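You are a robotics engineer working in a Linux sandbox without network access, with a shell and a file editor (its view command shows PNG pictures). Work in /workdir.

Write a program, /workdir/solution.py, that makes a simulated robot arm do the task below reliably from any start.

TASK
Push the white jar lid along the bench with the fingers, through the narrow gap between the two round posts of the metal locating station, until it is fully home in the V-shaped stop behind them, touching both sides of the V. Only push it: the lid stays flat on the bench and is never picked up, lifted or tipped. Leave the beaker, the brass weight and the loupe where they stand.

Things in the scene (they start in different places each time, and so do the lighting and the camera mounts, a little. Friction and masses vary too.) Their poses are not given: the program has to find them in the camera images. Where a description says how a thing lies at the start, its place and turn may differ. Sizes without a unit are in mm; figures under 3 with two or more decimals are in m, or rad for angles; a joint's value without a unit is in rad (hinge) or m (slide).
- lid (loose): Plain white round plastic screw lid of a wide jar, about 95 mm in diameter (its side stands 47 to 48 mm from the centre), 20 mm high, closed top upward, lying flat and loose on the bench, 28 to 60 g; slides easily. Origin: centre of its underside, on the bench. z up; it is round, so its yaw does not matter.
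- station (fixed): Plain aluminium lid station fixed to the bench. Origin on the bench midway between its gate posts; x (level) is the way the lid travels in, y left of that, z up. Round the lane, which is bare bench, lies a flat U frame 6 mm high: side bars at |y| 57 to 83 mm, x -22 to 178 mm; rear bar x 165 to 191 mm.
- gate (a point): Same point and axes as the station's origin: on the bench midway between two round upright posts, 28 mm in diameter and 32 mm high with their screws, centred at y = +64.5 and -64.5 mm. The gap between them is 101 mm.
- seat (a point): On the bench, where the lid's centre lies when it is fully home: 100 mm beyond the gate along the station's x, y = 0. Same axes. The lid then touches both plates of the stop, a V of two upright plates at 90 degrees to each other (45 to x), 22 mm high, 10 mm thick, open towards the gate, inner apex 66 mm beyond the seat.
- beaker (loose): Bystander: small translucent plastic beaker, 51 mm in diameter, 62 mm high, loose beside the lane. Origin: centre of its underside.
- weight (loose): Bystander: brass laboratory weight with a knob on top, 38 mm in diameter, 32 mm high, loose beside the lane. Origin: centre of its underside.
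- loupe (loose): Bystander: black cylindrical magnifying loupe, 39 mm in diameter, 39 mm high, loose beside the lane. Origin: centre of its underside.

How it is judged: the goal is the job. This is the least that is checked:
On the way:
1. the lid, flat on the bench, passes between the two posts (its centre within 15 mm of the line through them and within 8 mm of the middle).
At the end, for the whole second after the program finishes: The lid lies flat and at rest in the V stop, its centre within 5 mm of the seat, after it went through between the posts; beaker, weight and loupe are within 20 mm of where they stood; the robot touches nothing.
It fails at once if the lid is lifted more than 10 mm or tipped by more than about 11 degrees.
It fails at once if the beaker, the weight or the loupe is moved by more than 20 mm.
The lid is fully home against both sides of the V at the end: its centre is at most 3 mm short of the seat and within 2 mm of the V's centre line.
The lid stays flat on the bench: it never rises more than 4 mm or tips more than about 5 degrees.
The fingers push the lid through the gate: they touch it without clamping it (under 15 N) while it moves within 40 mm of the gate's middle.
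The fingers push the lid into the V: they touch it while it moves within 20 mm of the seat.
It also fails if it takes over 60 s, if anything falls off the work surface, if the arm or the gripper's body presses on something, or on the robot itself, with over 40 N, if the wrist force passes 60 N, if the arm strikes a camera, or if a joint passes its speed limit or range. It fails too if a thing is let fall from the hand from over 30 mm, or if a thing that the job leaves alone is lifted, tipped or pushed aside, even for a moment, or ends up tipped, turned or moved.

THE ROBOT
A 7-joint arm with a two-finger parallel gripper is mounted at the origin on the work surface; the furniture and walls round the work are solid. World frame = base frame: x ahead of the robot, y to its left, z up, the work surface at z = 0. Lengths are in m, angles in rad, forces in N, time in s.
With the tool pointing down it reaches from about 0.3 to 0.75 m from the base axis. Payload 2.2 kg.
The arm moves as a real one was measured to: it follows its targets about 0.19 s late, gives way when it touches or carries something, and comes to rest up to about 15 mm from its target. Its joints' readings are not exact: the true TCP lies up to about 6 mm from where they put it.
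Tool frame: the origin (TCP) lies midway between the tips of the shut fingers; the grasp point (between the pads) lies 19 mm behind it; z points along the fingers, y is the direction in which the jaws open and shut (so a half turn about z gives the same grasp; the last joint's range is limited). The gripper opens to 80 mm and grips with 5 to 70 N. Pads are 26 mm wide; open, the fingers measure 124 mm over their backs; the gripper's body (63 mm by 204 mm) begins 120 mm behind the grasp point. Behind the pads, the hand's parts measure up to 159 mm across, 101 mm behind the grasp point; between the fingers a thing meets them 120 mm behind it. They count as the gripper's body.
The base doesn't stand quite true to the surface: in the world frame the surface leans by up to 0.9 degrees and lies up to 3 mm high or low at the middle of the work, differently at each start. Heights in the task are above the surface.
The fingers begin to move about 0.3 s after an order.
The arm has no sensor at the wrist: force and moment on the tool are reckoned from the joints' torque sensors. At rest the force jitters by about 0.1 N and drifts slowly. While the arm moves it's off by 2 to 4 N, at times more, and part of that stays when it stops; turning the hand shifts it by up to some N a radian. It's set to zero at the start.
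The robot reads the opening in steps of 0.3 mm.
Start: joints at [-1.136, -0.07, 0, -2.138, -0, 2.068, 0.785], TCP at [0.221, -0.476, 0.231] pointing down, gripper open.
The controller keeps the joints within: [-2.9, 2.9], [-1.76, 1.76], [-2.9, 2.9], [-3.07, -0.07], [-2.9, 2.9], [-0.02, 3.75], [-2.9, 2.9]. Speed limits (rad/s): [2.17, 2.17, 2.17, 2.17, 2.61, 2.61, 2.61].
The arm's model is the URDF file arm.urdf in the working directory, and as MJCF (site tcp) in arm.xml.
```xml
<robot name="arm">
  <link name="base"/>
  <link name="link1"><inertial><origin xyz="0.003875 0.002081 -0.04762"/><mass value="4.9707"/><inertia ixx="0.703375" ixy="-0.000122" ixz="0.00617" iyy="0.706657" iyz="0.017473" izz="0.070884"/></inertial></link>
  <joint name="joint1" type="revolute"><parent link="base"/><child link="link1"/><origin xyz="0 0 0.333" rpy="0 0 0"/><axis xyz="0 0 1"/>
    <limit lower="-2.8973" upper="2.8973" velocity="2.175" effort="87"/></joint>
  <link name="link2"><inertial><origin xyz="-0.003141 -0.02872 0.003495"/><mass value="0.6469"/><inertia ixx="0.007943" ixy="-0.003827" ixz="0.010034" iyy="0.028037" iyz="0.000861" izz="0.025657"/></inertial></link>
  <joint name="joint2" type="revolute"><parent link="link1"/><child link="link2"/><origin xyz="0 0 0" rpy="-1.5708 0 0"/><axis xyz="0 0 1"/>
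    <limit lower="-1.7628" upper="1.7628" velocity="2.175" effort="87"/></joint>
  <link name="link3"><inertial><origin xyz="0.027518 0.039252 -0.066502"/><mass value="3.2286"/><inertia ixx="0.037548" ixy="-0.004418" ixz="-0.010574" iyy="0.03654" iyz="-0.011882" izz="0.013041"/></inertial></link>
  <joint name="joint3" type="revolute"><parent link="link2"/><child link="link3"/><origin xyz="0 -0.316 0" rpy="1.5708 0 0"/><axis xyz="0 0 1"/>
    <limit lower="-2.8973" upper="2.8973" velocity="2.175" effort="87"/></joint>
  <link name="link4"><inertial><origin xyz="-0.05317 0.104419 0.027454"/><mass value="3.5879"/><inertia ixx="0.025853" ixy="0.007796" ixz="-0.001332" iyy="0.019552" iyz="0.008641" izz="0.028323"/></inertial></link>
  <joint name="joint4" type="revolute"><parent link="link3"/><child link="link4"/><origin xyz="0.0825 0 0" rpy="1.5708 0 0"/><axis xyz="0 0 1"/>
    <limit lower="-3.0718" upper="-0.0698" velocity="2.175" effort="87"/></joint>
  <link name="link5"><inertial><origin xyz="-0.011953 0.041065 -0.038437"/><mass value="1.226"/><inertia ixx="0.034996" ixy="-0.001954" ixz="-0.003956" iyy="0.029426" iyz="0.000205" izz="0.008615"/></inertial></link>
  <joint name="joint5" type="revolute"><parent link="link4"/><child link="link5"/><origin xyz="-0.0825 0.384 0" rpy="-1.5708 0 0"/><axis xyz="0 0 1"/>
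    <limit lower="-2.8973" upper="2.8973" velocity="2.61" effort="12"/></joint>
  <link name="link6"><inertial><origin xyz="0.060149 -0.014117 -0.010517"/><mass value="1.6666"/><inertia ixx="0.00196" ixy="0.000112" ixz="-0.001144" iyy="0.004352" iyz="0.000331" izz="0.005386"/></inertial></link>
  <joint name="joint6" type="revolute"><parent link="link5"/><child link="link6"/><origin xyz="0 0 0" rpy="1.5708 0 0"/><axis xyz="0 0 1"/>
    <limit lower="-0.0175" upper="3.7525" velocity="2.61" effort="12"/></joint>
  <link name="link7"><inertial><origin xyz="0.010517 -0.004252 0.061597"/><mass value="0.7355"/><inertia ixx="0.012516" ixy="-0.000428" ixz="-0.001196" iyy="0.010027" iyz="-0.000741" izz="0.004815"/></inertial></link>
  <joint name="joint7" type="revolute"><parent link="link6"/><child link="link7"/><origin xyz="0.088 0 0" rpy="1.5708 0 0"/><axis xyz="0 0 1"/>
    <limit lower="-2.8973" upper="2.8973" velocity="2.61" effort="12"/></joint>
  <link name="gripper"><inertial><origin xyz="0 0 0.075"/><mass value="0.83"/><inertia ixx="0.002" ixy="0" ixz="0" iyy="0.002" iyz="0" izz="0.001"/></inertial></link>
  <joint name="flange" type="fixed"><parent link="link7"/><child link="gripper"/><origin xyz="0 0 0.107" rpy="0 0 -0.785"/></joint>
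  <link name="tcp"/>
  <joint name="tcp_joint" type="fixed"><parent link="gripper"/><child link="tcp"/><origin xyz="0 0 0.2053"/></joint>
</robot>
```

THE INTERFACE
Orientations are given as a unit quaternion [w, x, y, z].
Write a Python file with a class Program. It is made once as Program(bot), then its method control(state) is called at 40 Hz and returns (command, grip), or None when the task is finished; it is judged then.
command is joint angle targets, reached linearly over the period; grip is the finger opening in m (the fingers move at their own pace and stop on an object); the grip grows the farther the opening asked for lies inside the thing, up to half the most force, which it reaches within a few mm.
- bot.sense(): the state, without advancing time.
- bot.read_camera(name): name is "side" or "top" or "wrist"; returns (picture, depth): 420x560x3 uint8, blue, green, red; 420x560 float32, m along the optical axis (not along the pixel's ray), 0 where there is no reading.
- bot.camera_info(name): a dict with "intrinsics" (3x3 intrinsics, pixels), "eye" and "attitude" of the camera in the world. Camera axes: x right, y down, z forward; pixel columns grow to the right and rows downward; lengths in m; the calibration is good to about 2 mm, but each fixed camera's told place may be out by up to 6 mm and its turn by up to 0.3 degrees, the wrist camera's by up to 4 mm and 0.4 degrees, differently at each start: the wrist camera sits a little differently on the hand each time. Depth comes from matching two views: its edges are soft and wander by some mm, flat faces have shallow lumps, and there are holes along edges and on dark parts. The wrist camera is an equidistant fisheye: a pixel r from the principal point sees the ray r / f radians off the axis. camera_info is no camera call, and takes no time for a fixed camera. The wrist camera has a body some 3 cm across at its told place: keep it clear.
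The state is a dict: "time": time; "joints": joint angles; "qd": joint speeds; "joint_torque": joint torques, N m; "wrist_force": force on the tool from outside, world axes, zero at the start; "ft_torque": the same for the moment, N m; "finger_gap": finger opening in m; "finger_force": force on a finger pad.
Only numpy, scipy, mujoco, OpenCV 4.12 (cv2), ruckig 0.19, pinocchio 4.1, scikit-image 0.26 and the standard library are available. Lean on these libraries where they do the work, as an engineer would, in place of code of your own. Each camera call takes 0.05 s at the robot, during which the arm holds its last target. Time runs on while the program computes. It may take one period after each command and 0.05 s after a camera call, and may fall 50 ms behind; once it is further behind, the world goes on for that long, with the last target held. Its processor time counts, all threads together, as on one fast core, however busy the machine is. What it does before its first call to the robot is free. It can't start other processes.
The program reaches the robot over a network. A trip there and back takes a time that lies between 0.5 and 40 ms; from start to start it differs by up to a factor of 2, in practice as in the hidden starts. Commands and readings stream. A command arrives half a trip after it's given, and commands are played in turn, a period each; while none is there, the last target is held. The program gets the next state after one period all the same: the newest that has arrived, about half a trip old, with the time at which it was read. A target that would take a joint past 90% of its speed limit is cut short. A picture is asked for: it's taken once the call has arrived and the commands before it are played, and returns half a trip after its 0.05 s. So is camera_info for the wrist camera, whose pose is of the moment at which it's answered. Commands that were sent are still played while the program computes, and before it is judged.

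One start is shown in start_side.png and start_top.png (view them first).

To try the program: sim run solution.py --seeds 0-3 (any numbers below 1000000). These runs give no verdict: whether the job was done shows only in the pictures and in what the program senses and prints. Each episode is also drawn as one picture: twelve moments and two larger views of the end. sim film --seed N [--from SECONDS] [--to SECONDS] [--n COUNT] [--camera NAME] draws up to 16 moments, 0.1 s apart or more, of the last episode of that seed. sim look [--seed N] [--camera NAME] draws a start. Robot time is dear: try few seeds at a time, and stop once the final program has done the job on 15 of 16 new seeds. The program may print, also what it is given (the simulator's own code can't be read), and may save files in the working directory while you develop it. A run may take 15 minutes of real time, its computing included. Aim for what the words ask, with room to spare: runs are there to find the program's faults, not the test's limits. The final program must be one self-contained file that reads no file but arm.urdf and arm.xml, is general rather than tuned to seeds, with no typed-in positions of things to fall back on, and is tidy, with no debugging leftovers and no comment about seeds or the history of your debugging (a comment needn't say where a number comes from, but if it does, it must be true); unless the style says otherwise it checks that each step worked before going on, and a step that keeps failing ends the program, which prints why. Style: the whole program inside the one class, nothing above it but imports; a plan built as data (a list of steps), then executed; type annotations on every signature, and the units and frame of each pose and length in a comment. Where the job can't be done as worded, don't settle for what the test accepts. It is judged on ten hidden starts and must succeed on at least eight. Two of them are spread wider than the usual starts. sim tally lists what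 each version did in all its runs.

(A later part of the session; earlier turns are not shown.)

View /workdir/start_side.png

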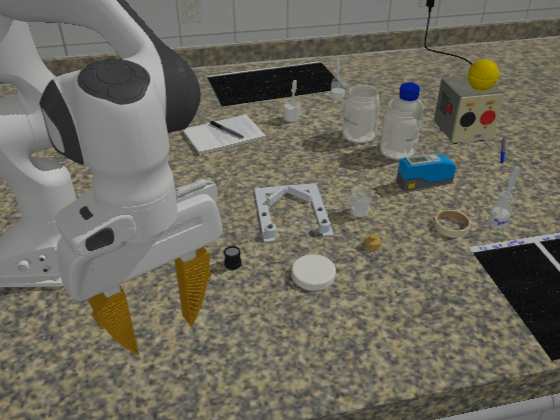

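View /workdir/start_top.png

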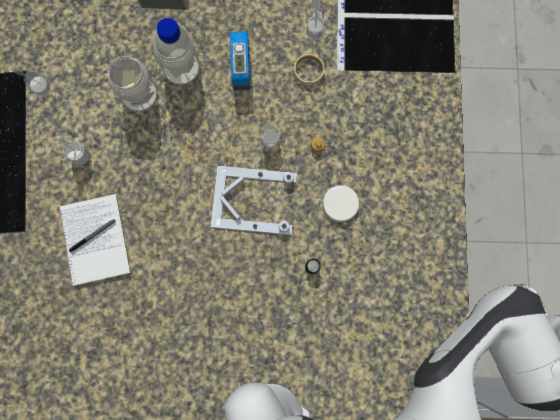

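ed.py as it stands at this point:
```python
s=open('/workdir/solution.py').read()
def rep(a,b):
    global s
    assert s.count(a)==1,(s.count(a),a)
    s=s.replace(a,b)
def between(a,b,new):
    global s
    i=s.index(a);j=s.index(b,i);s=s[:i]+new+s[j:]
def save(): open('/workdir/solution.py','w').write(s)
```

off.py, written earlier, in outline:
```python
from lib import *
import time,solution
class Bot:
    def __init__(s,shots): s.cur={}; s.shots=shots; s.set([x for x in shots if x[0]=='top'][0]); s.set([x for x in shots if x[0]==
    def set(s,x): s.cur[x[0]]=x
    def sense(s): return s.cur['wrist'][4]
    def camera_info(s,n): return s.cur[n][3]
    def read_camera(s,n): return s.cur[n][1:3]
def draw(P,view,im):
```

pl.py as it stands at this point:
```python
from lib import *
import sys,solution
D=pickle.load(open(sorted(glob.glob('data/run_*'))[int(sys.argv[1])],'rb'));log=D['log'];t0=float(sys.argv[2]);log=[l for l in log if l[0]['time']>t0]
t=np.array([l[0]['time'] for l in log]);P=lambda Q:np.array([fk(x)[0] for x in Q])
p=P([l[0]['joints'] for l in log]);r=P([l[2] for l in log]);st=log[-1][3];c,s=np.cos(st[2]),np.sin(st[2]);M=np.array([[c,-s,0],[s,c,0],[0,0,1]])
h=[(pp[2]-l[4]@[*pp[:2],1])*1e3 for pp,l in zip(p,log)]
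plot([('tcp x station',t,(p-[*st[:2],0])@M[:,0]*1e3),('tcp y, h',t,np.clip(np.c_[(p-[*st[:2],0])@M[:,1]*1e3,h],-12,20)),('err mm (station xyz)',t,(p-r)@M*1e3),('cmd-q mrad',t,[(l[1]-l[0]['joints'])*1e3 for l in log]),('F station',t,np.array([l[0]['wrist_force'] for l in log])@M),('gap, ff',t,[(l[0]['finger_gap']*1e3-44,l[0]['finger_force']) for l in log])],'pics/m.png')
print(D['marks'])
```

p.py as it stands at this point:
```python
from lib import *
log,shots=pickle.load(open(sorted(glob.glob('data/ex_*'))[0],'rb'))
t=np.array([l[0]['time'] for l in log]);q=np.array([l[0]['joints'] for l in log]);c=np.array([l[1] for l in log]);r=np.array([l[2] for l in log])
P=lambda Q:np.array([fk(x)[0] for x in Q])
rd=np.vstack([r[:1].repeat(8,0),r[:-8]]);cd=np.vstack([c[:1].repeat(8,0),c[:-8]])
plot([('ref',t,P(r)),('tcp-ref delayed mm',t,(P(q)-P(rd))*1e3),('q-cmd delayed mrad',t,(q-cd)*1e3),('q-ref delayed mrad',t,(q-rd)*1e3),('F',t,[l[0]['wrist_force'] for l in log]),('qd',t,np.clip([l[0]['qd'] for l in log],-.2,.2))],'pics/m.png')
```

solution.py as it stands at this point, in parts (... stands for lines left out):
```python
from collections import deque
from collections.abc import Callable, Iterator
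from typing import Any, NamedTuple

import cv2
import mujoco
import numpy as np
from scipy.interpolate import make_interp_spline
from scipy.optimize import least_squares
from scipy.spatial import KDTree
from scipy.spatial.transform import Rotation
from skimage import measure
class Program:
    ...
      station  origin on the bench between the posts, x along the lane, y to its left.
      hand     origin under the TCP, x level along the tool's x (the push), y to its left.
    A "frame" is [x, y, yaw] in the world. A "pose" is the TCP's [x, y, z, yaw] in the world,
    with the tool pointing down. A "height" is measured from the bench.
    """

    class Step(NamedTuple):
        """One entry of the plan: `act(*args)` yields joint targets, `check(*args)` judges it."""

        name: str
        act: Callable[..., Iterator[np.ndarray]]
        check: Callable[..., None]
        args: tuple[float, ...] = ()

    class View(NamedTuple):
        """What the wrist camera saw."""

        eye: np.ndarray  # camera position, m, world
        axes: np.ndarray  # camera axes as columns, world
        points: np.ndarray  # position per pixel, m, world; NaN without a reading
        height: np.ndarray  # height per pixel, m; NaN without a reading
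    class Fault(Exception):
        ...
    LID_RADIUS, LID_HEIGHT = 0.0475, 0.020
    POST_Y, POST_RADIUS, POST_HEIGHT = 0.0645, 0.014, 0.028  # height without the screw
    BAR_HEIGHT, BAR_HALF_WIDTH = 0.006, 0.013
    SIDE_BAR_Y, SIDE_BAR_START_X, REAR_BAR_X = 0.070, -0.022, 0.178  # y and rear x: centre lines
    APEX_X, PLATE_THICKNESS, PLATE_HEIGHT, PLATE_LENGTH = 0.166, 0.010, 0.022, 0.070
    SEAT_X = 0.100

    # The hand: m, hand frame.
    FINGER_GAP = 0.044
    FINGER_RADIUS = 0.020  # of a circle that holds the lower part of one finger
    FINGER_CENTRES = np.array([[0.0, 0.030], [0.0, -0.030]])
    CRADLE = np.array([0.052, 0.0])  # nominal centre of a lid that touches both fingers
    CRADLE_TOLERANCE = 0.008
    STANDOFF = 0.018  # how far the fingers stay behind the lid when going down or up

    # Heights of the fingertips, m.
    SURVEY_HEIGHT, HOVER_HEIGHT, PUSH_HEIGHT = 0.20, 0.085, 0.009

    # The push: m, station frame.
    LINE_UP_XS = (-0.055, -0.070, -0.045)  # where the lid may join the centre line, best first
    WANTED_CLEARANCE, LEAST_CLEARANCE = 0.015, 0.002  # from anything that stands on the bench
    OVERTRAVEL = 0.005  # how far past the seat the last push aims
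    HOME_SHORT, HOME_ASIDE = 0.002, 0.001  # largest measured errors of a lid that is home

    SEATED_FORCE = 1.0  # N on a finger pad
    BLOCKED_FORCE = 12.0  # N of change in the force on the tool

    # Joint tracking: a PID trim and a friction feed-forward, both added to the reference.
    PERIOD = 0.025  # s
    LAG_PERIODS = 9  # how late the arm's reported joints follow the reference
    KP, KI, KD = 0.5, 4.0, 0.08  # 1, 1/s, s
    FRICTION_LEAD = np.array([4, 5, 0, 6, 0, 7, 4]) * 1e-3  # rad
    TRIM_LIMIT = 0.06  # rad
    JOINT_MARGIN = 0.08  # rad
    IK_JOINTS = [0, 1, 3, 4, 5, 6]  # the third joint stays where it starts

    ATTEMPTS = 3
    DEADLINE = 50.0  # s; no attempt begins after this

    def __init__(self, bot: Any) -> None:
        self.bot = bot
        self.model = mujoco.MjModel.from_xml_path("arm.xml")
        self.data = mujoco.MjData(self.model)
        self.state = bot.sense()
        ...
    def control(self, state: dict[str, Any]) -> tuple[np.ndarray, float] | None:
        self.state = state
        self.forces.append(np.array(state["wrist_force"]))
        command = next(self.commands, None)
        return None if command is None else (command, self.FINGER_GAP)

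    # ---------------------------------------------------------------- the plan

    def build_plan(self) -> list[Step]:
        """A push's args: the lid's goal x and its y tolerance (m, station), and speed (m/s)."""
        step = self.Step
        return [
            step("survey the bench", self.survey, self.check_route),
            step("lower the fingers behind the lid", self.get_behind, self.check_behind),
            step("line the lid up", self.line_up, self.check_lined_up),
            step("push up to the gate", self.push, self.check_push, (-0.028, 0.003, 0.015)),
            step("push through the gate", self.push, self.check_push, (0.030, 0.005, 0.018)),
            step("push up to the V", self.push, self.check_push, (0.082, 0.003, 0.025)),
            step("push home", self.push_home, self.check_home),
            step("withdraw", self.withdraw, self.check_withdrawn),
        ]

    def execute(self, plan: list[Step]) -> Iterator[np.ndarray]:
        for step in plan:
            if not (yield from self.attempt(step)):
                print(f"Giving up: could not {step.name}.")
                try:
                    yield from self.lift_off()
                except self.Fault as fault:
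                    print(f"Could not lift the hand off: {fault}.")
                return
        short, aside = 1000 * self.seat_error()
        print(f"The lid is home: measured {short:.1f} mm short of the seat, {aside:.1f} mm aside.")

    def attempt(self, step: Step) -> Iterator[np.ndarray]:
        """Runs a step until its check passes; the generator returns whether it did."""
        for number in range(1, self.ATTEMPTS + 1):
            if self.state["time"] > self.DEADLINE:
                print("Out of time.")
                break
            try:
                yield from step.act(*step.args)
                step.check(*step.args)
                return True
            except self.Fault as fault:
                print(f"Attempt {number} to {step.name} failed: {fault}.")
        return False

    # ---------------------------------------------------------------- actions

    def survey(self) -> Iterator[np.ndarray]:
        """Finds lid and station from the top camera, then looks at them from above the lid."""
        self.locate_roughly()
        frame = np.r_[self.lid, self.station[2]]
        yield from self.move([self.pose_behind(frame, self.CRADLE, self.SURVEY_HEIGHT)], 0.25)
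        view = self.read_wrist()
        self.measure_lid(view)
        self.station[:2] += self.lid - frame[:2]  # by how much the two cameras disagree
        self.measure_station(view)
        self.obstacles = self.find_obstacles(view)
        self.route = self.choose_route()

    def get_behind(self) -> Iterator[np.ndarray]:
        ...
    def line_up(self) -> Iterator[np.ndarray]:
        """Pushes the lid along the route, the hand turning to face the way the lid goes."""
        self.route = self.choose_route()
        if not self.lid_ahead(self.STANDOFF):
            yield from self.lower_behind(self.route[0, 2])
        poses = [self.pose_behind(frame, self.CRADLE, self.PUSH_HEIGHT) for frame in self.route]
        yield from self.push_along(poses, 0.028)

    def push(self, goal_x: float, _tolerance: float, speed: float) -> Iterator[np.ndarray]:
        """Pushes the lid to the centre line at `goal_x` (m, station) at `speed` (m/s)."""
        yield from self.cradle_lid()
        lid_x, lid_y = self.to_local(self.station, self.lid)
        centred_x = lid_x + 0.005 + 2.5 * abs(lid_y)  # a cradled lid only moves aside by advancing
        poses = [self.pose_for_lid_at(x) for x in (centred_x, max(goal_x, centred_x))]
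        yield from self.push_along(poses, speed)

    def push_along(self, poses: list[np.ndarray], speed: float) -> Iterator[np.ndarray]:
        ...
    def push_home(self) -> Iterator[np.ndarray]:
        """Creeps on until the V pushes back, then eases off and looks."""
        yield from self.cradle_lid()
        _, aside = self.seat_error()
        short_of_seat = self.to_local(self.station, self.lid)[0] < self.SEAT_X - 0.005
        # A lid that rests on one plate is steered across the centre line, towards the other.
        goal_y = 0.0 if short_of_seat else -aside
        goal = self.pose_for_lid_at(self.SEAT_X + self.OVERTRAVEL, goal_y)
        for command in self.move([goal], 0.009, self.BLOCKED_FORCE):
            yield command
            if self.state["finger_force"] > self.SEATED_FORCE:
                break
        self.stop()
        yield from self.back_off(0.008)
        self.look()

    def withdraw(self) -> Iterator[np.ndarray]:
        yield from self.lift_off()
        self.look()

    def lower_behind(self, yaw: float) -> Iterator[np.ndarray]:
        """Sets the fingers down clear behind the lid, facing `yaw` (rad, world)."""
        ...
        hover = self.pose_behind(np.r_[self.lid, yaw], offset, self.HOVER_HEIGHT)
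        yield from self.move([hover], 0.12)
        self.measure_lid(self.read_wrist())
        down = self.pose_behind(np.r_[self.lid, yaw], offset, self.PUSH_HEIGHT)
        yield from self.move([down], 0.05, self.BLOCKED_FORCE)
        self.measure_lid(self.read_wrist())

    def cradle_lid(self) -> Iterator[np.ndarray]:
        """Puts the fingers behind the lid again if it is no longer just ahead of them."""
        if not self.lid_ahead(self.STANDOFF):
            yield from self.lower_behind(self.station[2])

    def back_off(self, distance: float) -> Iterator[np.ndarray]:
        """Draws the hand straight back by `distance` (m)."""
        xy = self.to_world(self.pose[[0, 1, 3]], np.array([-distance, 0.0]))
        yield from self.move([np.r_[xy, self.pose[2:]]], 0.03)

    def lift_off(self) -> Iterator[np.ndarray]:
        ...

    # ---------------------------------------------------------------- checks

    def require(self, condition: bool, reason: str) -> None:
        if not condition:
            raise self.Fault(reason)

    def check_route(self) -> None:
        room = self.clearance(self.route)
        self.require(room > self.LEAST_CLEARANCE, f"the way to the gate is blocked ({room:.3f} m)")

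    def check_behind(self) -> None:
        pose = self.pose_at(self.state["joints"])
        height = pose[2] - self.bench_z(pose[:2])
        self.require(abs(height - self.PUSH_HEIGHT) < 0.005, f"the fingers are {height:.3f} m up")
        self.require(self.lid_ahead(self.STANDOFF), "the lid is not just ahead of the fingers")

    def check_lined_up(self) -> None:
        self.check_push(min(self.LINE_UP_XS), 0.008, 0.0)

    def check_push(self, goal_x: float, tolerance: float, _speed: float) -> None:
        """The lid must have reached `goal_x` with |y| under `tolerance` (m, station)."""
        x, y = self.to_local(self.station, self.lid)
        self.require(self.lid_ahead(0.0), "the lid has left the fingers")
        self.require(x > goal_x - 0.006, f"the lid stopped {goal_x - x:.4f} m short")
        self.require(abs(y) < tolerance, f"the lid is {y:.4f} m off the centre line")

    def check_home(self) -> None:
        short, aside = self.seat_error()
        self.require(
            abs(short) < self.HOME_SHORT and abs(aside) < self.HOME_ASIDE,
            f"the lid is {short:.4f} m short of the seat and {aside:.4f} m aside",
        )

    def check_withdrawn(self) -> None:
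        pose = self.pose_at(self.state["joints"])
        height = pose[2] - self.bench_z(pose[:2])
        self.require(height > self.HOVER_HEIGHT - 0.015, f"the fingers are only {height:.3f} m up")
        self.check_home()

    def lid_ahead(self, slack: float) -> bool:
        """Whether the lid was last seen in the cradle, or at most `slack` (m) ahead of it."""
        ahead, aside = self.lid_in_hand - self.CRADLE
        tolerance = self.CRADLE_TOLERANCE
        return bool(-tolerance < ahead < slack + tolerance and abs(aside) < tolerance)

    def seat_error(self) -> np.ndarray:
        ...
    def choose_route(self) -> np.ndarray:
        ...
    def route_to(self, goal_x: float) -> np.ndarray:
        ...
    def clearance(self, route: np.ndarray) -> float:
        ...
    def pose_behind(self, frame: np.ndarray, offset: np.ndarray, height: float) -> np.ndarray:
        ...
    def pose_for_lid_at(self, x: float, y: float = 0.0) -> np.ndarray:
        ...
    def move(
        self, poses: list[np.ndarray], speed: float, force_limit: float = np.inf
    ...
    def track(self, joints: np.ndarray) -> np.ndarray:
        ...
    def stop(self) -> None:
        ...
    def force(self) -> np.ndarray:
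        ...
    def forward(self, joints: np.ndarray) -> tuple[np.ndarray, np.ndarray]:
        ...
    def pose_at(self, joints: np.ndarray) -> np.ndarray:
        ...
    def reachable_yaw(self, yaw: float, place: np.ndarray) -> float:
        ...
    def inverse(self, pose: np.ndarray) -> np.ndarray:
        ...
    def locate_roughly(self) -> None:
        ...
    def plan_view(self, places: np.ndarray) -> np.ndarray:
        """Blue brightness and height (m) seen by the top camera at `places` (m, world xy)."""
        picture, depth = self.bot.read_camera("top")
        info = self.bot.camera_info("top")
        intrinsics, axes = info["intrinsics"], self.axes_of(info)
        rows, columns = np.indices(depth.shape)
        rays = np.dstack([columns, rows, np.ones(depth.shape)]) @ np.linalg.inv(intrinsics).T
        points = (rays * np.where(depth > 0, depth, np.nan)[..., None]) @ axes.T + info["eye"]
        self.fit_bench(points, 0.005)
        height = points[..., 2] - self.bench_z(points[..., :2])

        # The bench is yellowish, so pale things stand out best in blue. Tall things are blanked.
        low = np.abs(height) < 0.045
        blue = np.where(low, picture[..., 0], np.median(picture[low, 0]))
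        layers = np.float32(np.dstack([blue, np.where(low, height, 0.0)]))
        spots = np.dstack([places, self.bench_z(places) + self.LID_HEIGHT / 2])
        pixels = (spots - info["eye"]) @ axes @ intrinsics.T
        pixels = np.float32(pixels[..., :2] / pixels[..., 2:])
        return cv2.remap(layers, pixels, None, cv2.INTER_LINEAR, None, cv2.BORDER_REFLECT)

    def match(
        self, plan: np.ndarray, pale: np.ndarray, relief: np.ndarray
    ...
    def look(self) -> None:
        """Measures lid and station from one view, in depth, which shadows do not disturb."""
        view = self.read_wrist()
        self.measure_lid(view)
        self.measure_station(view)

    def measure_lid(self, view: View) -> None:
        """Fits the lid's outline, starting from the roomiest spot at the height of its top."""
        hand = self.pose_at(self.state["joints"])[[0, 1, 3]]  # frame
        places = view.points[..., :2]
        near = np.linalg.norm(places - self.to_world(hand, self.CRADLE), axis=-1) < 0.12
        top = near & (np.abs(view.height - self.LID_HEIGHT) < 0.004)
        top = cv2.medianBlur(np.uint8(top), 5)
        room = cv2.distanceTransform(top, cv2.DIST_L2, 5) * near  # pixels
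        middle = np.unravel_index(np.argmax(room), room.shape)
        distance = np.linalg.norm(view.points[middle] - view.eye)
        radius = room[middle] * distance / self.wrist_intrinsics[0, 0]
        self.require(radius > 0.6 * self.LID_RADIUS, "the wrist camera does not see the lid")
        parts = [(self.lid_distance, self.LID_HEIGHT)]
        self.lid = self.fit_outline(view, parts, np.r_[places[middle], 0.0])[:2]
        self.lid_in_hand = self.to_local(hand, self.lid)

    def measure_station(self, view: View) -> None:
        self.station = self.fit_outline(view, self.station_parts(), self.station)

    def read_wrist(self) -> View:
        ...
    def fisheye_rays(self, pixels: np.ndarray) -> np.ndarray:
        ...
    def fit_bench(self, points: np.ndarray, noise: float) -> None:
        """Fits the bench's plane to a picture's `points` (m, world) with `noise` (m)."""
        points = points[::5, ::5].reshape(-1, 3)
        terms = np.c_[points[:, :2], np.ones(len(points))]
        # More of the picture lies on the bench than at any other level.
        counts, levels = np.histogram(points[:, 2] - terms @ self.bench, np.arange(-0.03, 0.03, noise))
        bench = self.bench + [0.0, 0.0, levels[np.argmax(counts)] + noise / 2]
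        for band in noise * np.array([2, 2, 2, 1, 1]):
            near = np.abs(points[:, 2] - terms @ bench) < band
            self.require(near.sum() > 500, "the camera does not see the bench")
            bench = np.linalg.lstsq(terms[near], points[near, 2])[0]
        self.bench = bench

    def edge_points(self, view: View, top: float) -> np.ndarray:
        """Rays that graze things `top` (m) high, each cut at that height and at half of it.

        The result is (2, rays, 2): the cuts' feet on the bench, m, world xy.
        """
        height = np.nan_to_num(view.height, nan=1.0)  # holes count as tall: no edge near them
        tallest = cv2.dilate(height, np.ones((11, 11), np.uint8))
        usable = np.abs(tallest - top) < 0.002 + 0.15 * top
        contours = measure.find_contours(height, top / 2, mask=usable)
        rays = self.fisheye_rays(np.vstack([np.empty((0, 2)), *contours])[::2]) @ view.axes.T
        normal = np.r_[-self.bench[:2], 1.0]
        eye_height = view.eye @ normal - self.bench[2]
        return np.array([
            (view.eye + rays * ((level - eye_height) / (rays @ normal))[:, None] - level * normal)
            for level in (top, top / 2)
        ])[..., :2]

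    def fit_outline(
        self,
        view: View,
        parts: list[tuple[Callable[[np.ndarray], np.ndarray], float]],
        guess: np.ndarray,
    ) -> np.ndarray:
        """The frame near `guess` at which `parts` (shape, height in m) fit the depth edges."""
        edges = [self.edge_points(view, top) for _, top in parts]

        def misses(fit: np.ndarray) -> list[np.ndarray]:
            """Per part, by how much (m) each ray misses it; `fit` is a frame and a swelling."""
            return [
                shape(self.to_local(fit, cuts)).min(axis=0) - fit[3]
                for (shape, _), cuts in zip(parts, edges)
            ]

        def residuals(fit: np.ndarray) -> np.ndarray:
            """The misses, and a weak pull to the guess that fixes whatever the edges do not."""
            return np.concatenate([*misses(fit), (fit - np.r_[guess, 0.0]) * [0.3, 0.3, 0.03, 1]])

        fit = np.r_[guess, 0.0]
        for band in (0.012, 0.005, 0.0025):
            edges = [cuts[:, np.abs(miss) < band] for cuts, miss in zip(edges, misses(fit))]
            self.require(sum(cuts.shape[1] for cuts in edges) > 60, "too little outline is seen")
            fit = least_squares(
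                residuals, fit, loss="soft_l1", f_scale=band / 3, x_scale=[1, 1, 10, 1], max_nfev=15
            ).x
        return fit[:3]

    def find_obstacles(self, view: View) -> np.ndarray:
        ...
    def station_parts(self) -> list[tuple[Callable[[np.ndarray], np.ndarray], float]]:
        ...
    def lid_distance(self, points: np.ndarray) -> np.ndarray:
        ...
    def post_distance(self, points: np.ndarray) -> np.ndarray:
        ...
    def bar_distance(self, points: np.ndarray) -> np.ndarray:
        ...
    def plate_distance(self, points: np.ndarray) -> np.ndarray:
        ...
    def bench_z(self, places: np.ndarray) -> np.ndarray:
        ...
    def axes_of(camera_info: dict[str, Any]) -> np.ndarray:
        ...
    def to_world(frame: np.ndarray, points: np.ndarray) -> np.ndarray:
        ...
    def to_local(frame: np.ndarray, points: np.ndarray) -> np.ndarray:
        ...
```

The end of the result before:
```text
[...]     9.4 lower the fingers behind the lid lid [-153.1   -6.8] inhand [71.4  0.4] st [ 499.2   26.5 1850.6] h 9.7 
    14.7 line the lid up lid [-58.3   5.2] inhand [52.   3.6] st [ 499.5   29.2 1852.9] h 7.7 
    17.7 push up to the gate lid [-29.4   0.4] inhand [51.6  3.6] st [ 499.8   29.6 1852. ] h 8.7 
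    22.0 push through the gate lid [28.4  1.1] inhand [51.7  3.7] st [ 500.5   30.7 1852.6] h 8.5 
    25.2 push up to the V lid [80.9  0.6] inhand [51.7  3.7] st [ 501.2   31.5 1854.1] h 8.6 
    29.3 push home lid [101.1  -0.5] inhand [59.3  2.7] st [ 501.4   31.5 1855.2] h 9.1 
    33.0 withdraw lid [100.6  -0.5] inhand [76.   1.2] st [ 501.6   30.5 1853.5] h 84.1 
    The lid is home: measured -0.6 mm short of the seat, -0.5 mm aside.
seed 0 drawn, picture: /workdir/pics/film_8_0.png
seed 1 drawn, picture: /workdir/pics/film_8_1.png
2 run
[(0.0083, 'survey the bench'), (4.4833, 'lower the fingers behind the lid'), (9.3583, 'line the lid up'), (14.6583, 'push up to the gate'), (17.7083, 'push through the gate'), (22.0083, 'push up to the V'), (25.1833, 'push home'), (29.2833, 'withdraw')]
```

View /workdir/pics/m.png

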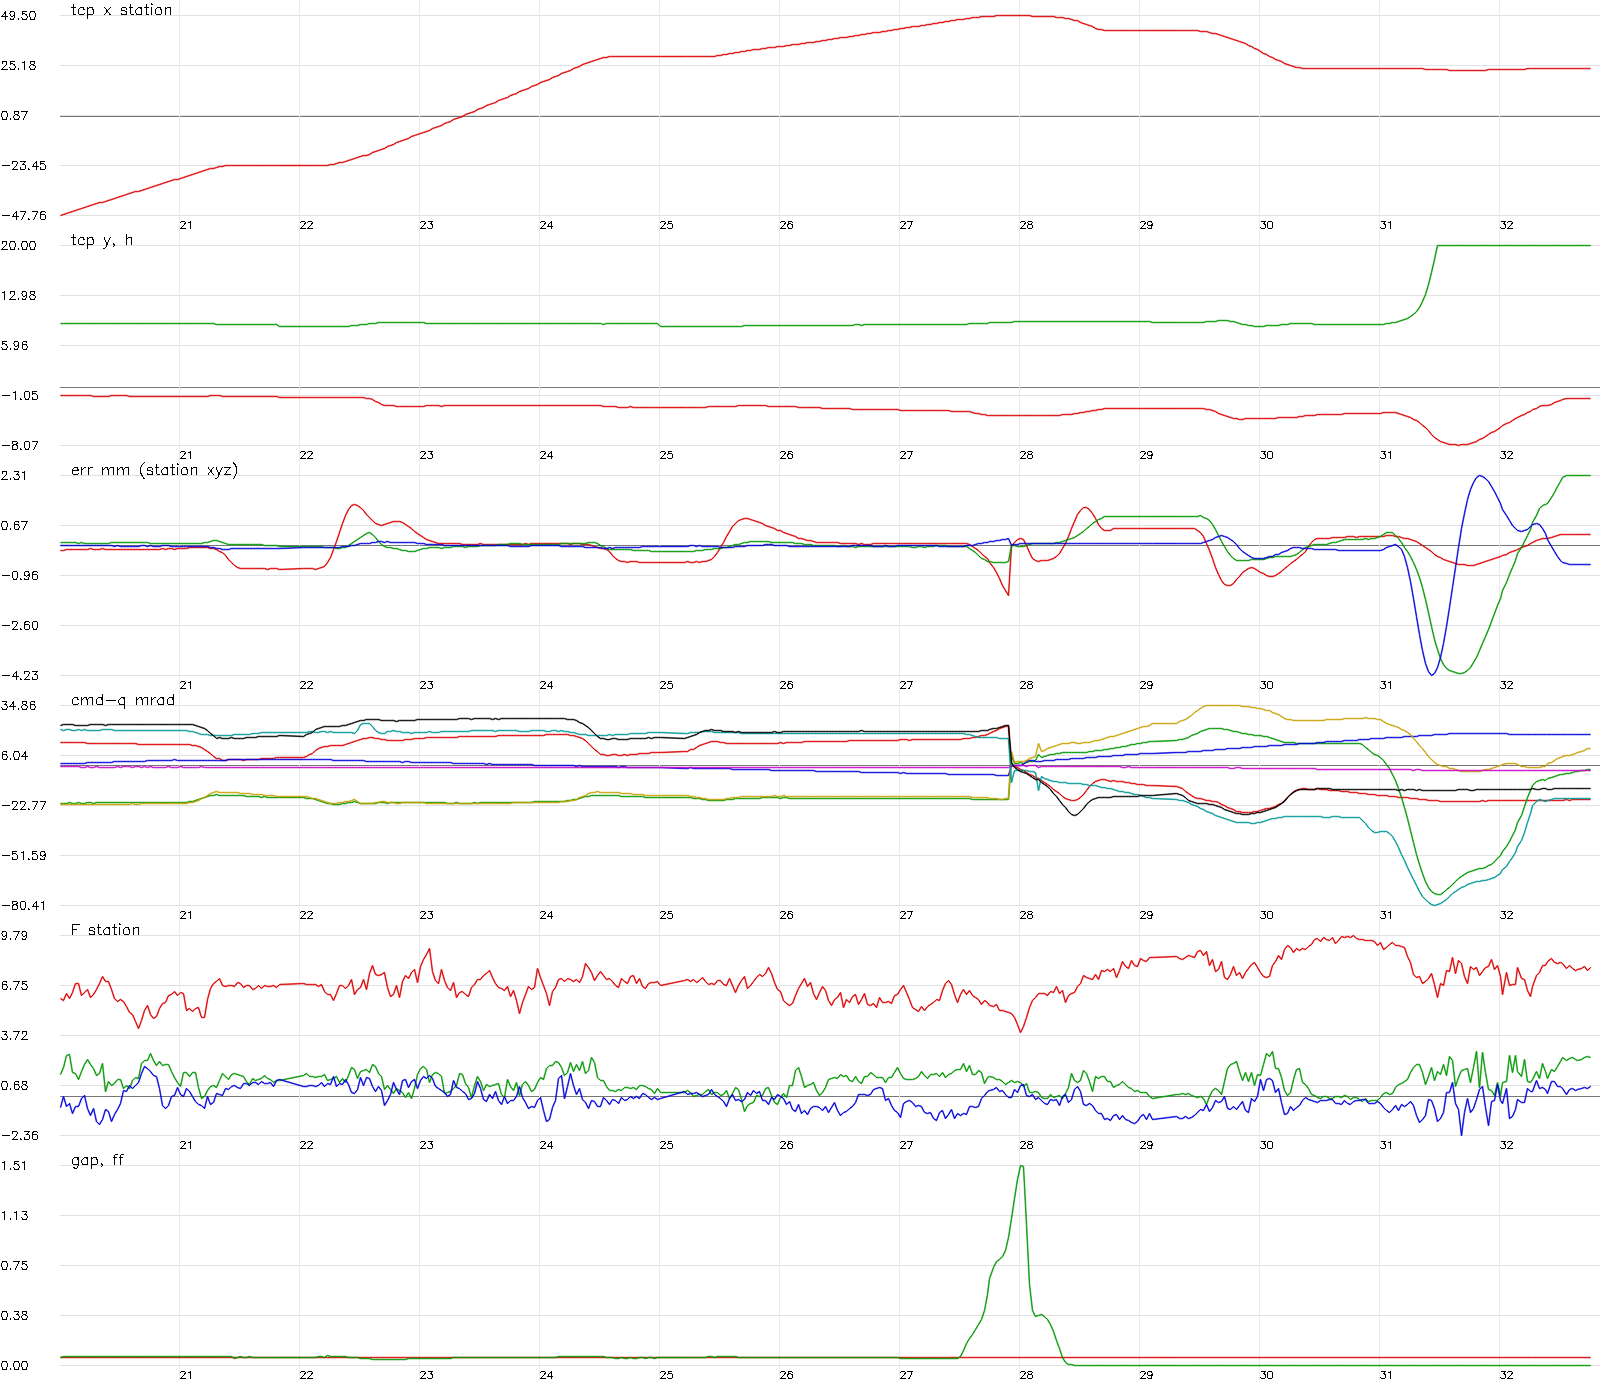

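```bash
cd /workdir; python - <<'E'
from ed import *
rep("""        self.lid = self.fit_outline(view, parts, np.r_[places[middle], 0.0])[:2]
""","""        in_station = self.to_local(self.station, places)
        apart = ~(np.fmin(self.plate_distance(in_station), self.post_distance(in_station)) < 0.005)
        self.lid = self.fit_outline(view, parts, np.r_[places[middle], 0.0], apart)[:2]
""")
rep("""        self.station = self.fit_outline(view, self.station_parts(), self.station)
""","""        apart = self.lid_distance(view.points[..., :2] - self.lid) > 0.005
        self.station = self.fit_outline(view, self.station_parts(), self.station, apart)
""")
rep("""        guess: np.ndarray,
    ) -> np.ndarray:
        \"\"\"The frame near `guess` at which `parts` (shape, height in m) fit the depth edges.\"\"\"
        edges = [self.edge_points(view, top) for _, top in parts]""","""        guess: np.ndarray,
        apart: np.ndarray,
    ) -> np.ndarray:
        \"\"\"The frame near `guess` at which `parts` (shape, height in m) fit the depth edges.

        Only the pixels in `apart` count, since the edges of close things blur into each other.
        \"\"\"
        edges = [self.edge_points(view, top, apart) for _, top in parts]""")
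rep("def edge_points(self, view: View, top: float)","def edge_points(self, view: View, top: float, mask: np.ndarray)")
rep("usable = np.abs(tallest - top) < 0.002 + 0.15 * top","usable = mask & (np.abs(tallest - top) < 0.002 + 0.15 * top)")
save()
E
cat > off2.py <<'E'
from off import *
import sys
log,shots=pickle.load(open(sorted(glob.glob('data/ex_*'))[0],'rb'));P=solution.Program(Bot(shots))
def load(v):
    P.bench=v['bench'];P.lid=v['lid'].copy();P.station=v['station'].copy();h=np.float64(v['h'])
    r=P.wrist_rays@v['axes'].T;n=np.r_[-P.bench[:2],1];d=(h-(v['eye']@n-P.bench[2]))/(r@n)
    return P.View(v['eye'],v['axes'],v['eye']+r*d[...,None],h)
if __name__=='__main__':
  ims=[]
  for f in sorted(glob.glob('data/run_*'))[-2:]:
    D=pickle.load(open(f,'rb'));row=[]
    for v in D['views']:
        V=load(v);old=P.to_local(P.station,P.lid)*1e3
        P.state={'joints':min(D['log'],key=lambda l:abs(l[0]['time']-v['t']))[0]['joints']}
        P.measure_lid(V);P.measure_station(V);print(old,P.to_local(P.station,P.lid)*1e3)
        if v is D['views'][-2]:
            row=[cv2.resize(x,None,fx=1.5,fy=1.5) for x in (cv2.resize(v['im'],None,fx=2,fy=2,interpolation=cv2.INTER_CUBIC)[:480,370:930],draw(P,V,cv2.resize(col(np.nan_to_num(V.height),-.005,.03,np.isnan(V.height)),None,fx=1,fy=1))[:480,370:930])]
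    ims.append(np.hstack(row))
  cv2.imwrite('pics/m.png',np.vstack(ims))
E
python off2.py
```

View /workdir/pics/m.png

```text
[-127.7   40.5] [-127.7   40.5]
[-58.2  -0.3] [-58.2  -0.3]
[-30.3   1.9] [-30.3   1.9]
[29.   0.5] [29.   0.5]
[81.6  0.2] [81.6  0.2]
[101.4   0.5] [99.6  0.5]
[100.3   0.3] [98.8  0.5]
[-154.1   -7.9] [-154.1   -7.9]
[-58.3   5.2] [-58.3   5.2]
[-29.4   0.4] [-29.4   0.4]
[28.4  1.1] [28.4  1.1]
[80.9  0.6] [80.9  0.6]
[101.1  -0.5] [99.7 -0.5]
[100.6  -0.5] [99.2 -0.7]
```

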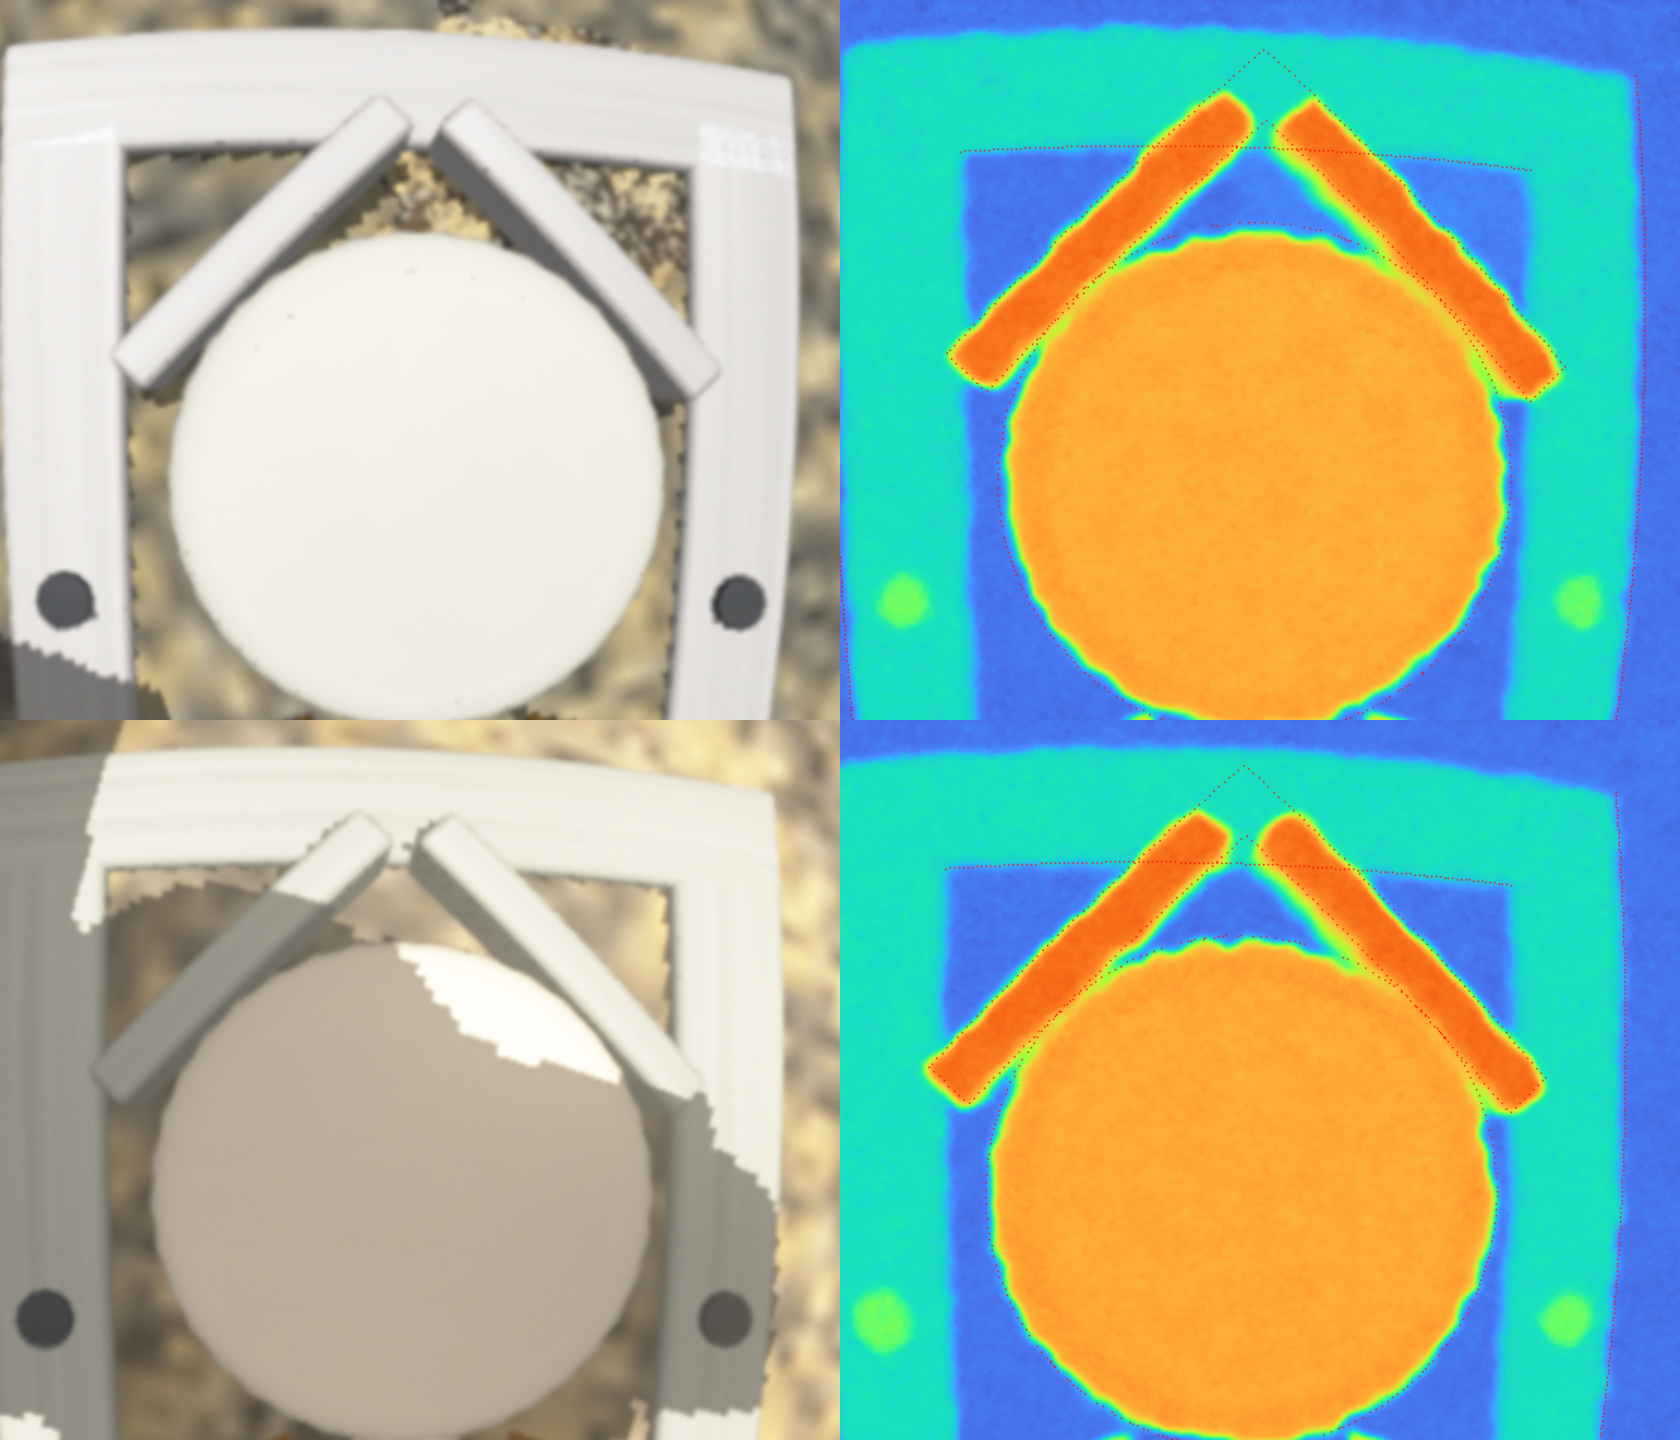

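```bash
cd /workdir; python - <<'E'
from ed import *
rep("from collections.abc import Callable, Iterator\n","from collections.abc import Callable, Generator, Iterator\nfrom functools import partial\n")
between('        """One entry of the plan',"    class View",'''        """One entry of the plan."""

        name: str
        act: Callable[[], Iterator[np.ndarray]]  # yields joint targets, rad
        check: Callable[[], None]  # raises Fault if the step did not work
        recover: Callable[[], Iterator[np.ndarray]] | None = None  # runs before a new attempt

''')
rep("CRADLE_TOLERANCE = 0.008","CRADLE_TOLERANCE = 0.010")
rep("SEATED_FORCE = 1.0","SEATED_FORCE = 1.8")
rep("DEADLINE = 50.0","DEADLINE = 47.0")
rep("""    SURVEY_HEIGHT, HOVER_HEIGHT, PUSH_HEIGHT = 0.20, 0.085, 0.009
""","""    SURVEY_HEIGHT, HOVER_HEIGHT, PUSH_HEIGHT = 0.20, 0.085, 0.009
    SURVEY_SPAN = 0.15  # m from lid to gate that the wrist camera takes in at the survey height
""")
between("    def build_plan","    def execute",'''    def build_plan(self) -> list[Step]:
        """The steps in order. Goals and tolerances are in m, station frame; speeds in m/s."""
        pushes = [  # name, the lid's goal x, its tolerance in y, speed
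            ("push up to the gate", -0.028, 0.003, 0.015),
            ("push through the gate", 0.030, 0.005, 0.018),
            ("push up to the V", 0.082, 0.003, 0.025),
        ]
        return [
            self.Step("find the lid and the station", self.locate, self.check_located),
            self.Step("survey the way to the gate", self.survey, self.check_route),
            self.Step("lower the fingers behind the lid", self.get_behind, self.check_behind),
            self.Step("line the lid up", self.line_up, self.check_lined_up),
            *(
                self.Step(name, partial(self.push, x, speed), partial(self.check_push, x, aside))
                for name, x, aside, speed in pushes
            ),
            self.Step("push the lid home", self.push_home, self.check_home),
            self.Step("withdraw", self.withdraw, self.check_withdrawn, recover=self.push_home),
        ]

''')
rep("""        print(f"The lid is home: measured {short:.1f} mm short of the seat, {aside:.1f} mm aside.")""","""        print(f"The lid is home: measured {short:.1f} mm short of the seat, {aside:.1f} mm aside.")""")
rep("def attempt(self, step: Step) -> Iterator[np.ndarray]:","def attempt(self, step: Step) -> Generator[np.ndarray, None, bool]:")
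rep("""                yield from step.act(*step.args)
                step.check(*step.args)
""","""                if number > 1 and step.recover is not None:
                    yield from step.recover()
                yield from step.act()
                step.check()
""")
between("    def survey(","        view = self.read_wrist()",'''    def locate(self) -> Iterator[np.ndarray]:
        """Holds still and finds lid and station, to about a centimetre, with the top camera."""
        yield self.track(self.reference[-1])
        self.locate_roughly()

    def survey(self) -> Iterator[np.ndarray]:
        """Looks down from high enough to see the lid, the gate and what stands round them."""
        frame = np.r_[self.lid, self.station[2]]
        span = -self.to_local(self.station, self.lid)[0]
        height = self.SURVEY_HEIGHT + 2 * max(span - self.SURVEY_SPAN, 0.0)
        yield from self.move([self.pose_behind(frame, self.CRADLE, height)], 0.25)
''')
between("        if not self.lid_ahead(self.STANDOFF):\n            yield from self.lower_behind(self.route","        yield from self.push_along(poses, 0.028)",'''        yield from self.ready_fingers(self.route[0, 2])
        poses = [self.pose_behind(frame, self.cradle, self.PUSH_HEIGHT) for frame in self.route]
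''')
rep("goal_x: float, _tolerance: float, speed","goal_x: float, speed")
s2=None
import ed
ed.s=ed.s.replace("yield from self.cradle_lid()","yield from self.ready_fingers(self.station[2])")
between("        _, aside = self.seat_error()","    def withdraw",'''        short, aside = self.seat_error()
        # A lid that has stopped on one plate is steered across the centre line to the other.
        goal = self.pose_for_lid_at(self.SEAT_X + self.OVERTRAVEL, -aside if short < 0.005 else 0.0)
        felt = False
        for command in self.move([goal], 0.009, self.BLOCKED_FORCE):
            yield command
            felt = self.state["finger_force"] > self.SEATED_FORCE
            if felt:
                break
        self.stop()
        yield from self.back_off(0.008)
        self.look()
        self.require(felt, "the fingers did not feel the V")

''')
between("    def cradle_lid","    def back_off",'''    def ready_fingers(self, yaw: float) -> Iterator[np.ndarray]:
        """Sets the fingers down anew, facing `yaw` (rad, world), unless they are behind the lid."""
        if not (self.fingers_down() and self.lid_ahead(self.STANDOFF)):
            yield from self.lower_behind(yaw)

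''')
rep("""    def check_route(self)""","""    def check_located(self) -> None:
        x, y = self.to_local(self.station, self.lid)
        in_front = -0.35 < x < -self.LID_RADIUS and abs(y) < -x
        self.require(in_front, f"the lid, at ({x:.3f}, {y:.3f}) m, is not in front of the gate")

    def check_route(self)""")
between("    def check_behind","        self.require(self.lid_ahead(self.STANDOFF)",'''    def check_behind(self) -> None:
        self.require(self.fingers_down(), f"the fingers are {self.finger_height():.3f} m up")
''')
rep("self.check_push(min(self.LINE_UP_XS), 0.008, 0.0)","self.check_push(self.to_local(self.station, self.route[-1, :2])[0], self.CRADLE_TOLERANCE)")
rep("x > goal_x - 0.006","x > goal_x - 0.008")
rep("tolerance: float, _speed: float)","tolerance: float)")
rep("""        pose = self.pose_at(self.state["joints"])
        height = pose[2] - self.bench_z(pose[:2])
        self.require(height > self.HOVER""","""        height = self.finger_height()
        self.require(height > self.HOVER""")
rep("""    def lid_ahead(""",'''    def finger_height(self) -> float:
        """The fingertips' present height, m."""
        tcp, _ = self.forward(self.state["joints"])
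        return float(tcp[2] - self.bench_z(tcp[:2]))

    def fingers_down(self) -> bool:
        return abs(self.finger_height() - self.PUSH_HEIGHT) < 0.005

    def lid_ahead(''')
rep("""        layers = np.float32(np.dstack([blue, np.where(low, height, 0.0)]))
""","""        grain = np.random.default_rng(0).normal(0, [1, 0.0005], (*depth.shape, 2))
        layers = np.float32(np.dstack([blue, np.where(low, height, 0.0)]) + grain)
""")
rep("""Tall things are blanked.
""","""Tall things are blanked;
        # a little grain keeps the correlation defined there.
""")
rep("""        counts, levels = np.histogram(points[:, 2] - terms @ self.bench, np.arange(-0.03, 0.03, noise))
""","""        levels = np.arange(-0.03, 0.03, noise)  # m above the plane known so far
        counts, _ = np.histogram(points[:, 2] - terms @ self.bench, levels)
""")
rep("for cuts in edges) > 60","for cuts in edges) > 40")
save()
E
awk 'length>100' solution.py
for s in $(seq 10 45); do sim look --seed $s --camera top >/dev/null; done; python -c "
import cv2,numpy as np
im=[cv2.putText(cv2.imread(f'pics/look_{i}.png')[70:310,120:400].copy(),str(i),(3,18),0,.6,(0,0,255),2) for i in range(10,46)]
cv2.imwrite('pics/m.png',np.vstack([np.hstack(im[k:k+6]) for k in range(0,36,6)]))"; sim tally
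```

View /workdir/pics/m.png

```text
version 1, cap.py: 2 runs, on seeds 0-1; peak wrist force 0 N, highest fall 0 mm, largest shift of a thing to be left alone 0 mm
version 2, explore.py: 2 runs, on seeds 2-3; peak wrist force 1 N, highest fall 0 mm, largest shift of a thing to be left alone 0 mm
version 3, dev.py: 2 runs, on seeds 0-1; peak wrist force 1 N, highest fall 0 mm, largest shift of a thing to be left alone 0 mm
version 4, dev.py: 2 runs, on seeds 0-1; peak wrist force 3 N, highest fall 0 mm, largest shift of a thing to be left alone 0 mm
The program as it stands hasn't run.
[ WARN:0@0.273] global loadsave.cpp:275 findDecoder imread_('pics/look_43.png'): can't open/read file: check file path/integrity
Traceback (most recent call last):
  File "<string>", line 3, in <module>
    im=[cv2.putText(cv2.imread(f'pics/look_{i}.png')[70:310,120:400].copy(),str(i),(3,18),0,.6,(0,0,255),2) for i in range(10,46)]
                    ~~~~~~~~~~~~~~~~~~~~~~~~~~~~~~~~^^^^^^^^^^^^^^^^
TypeError: 'NoneType' object is not subscriptable
```

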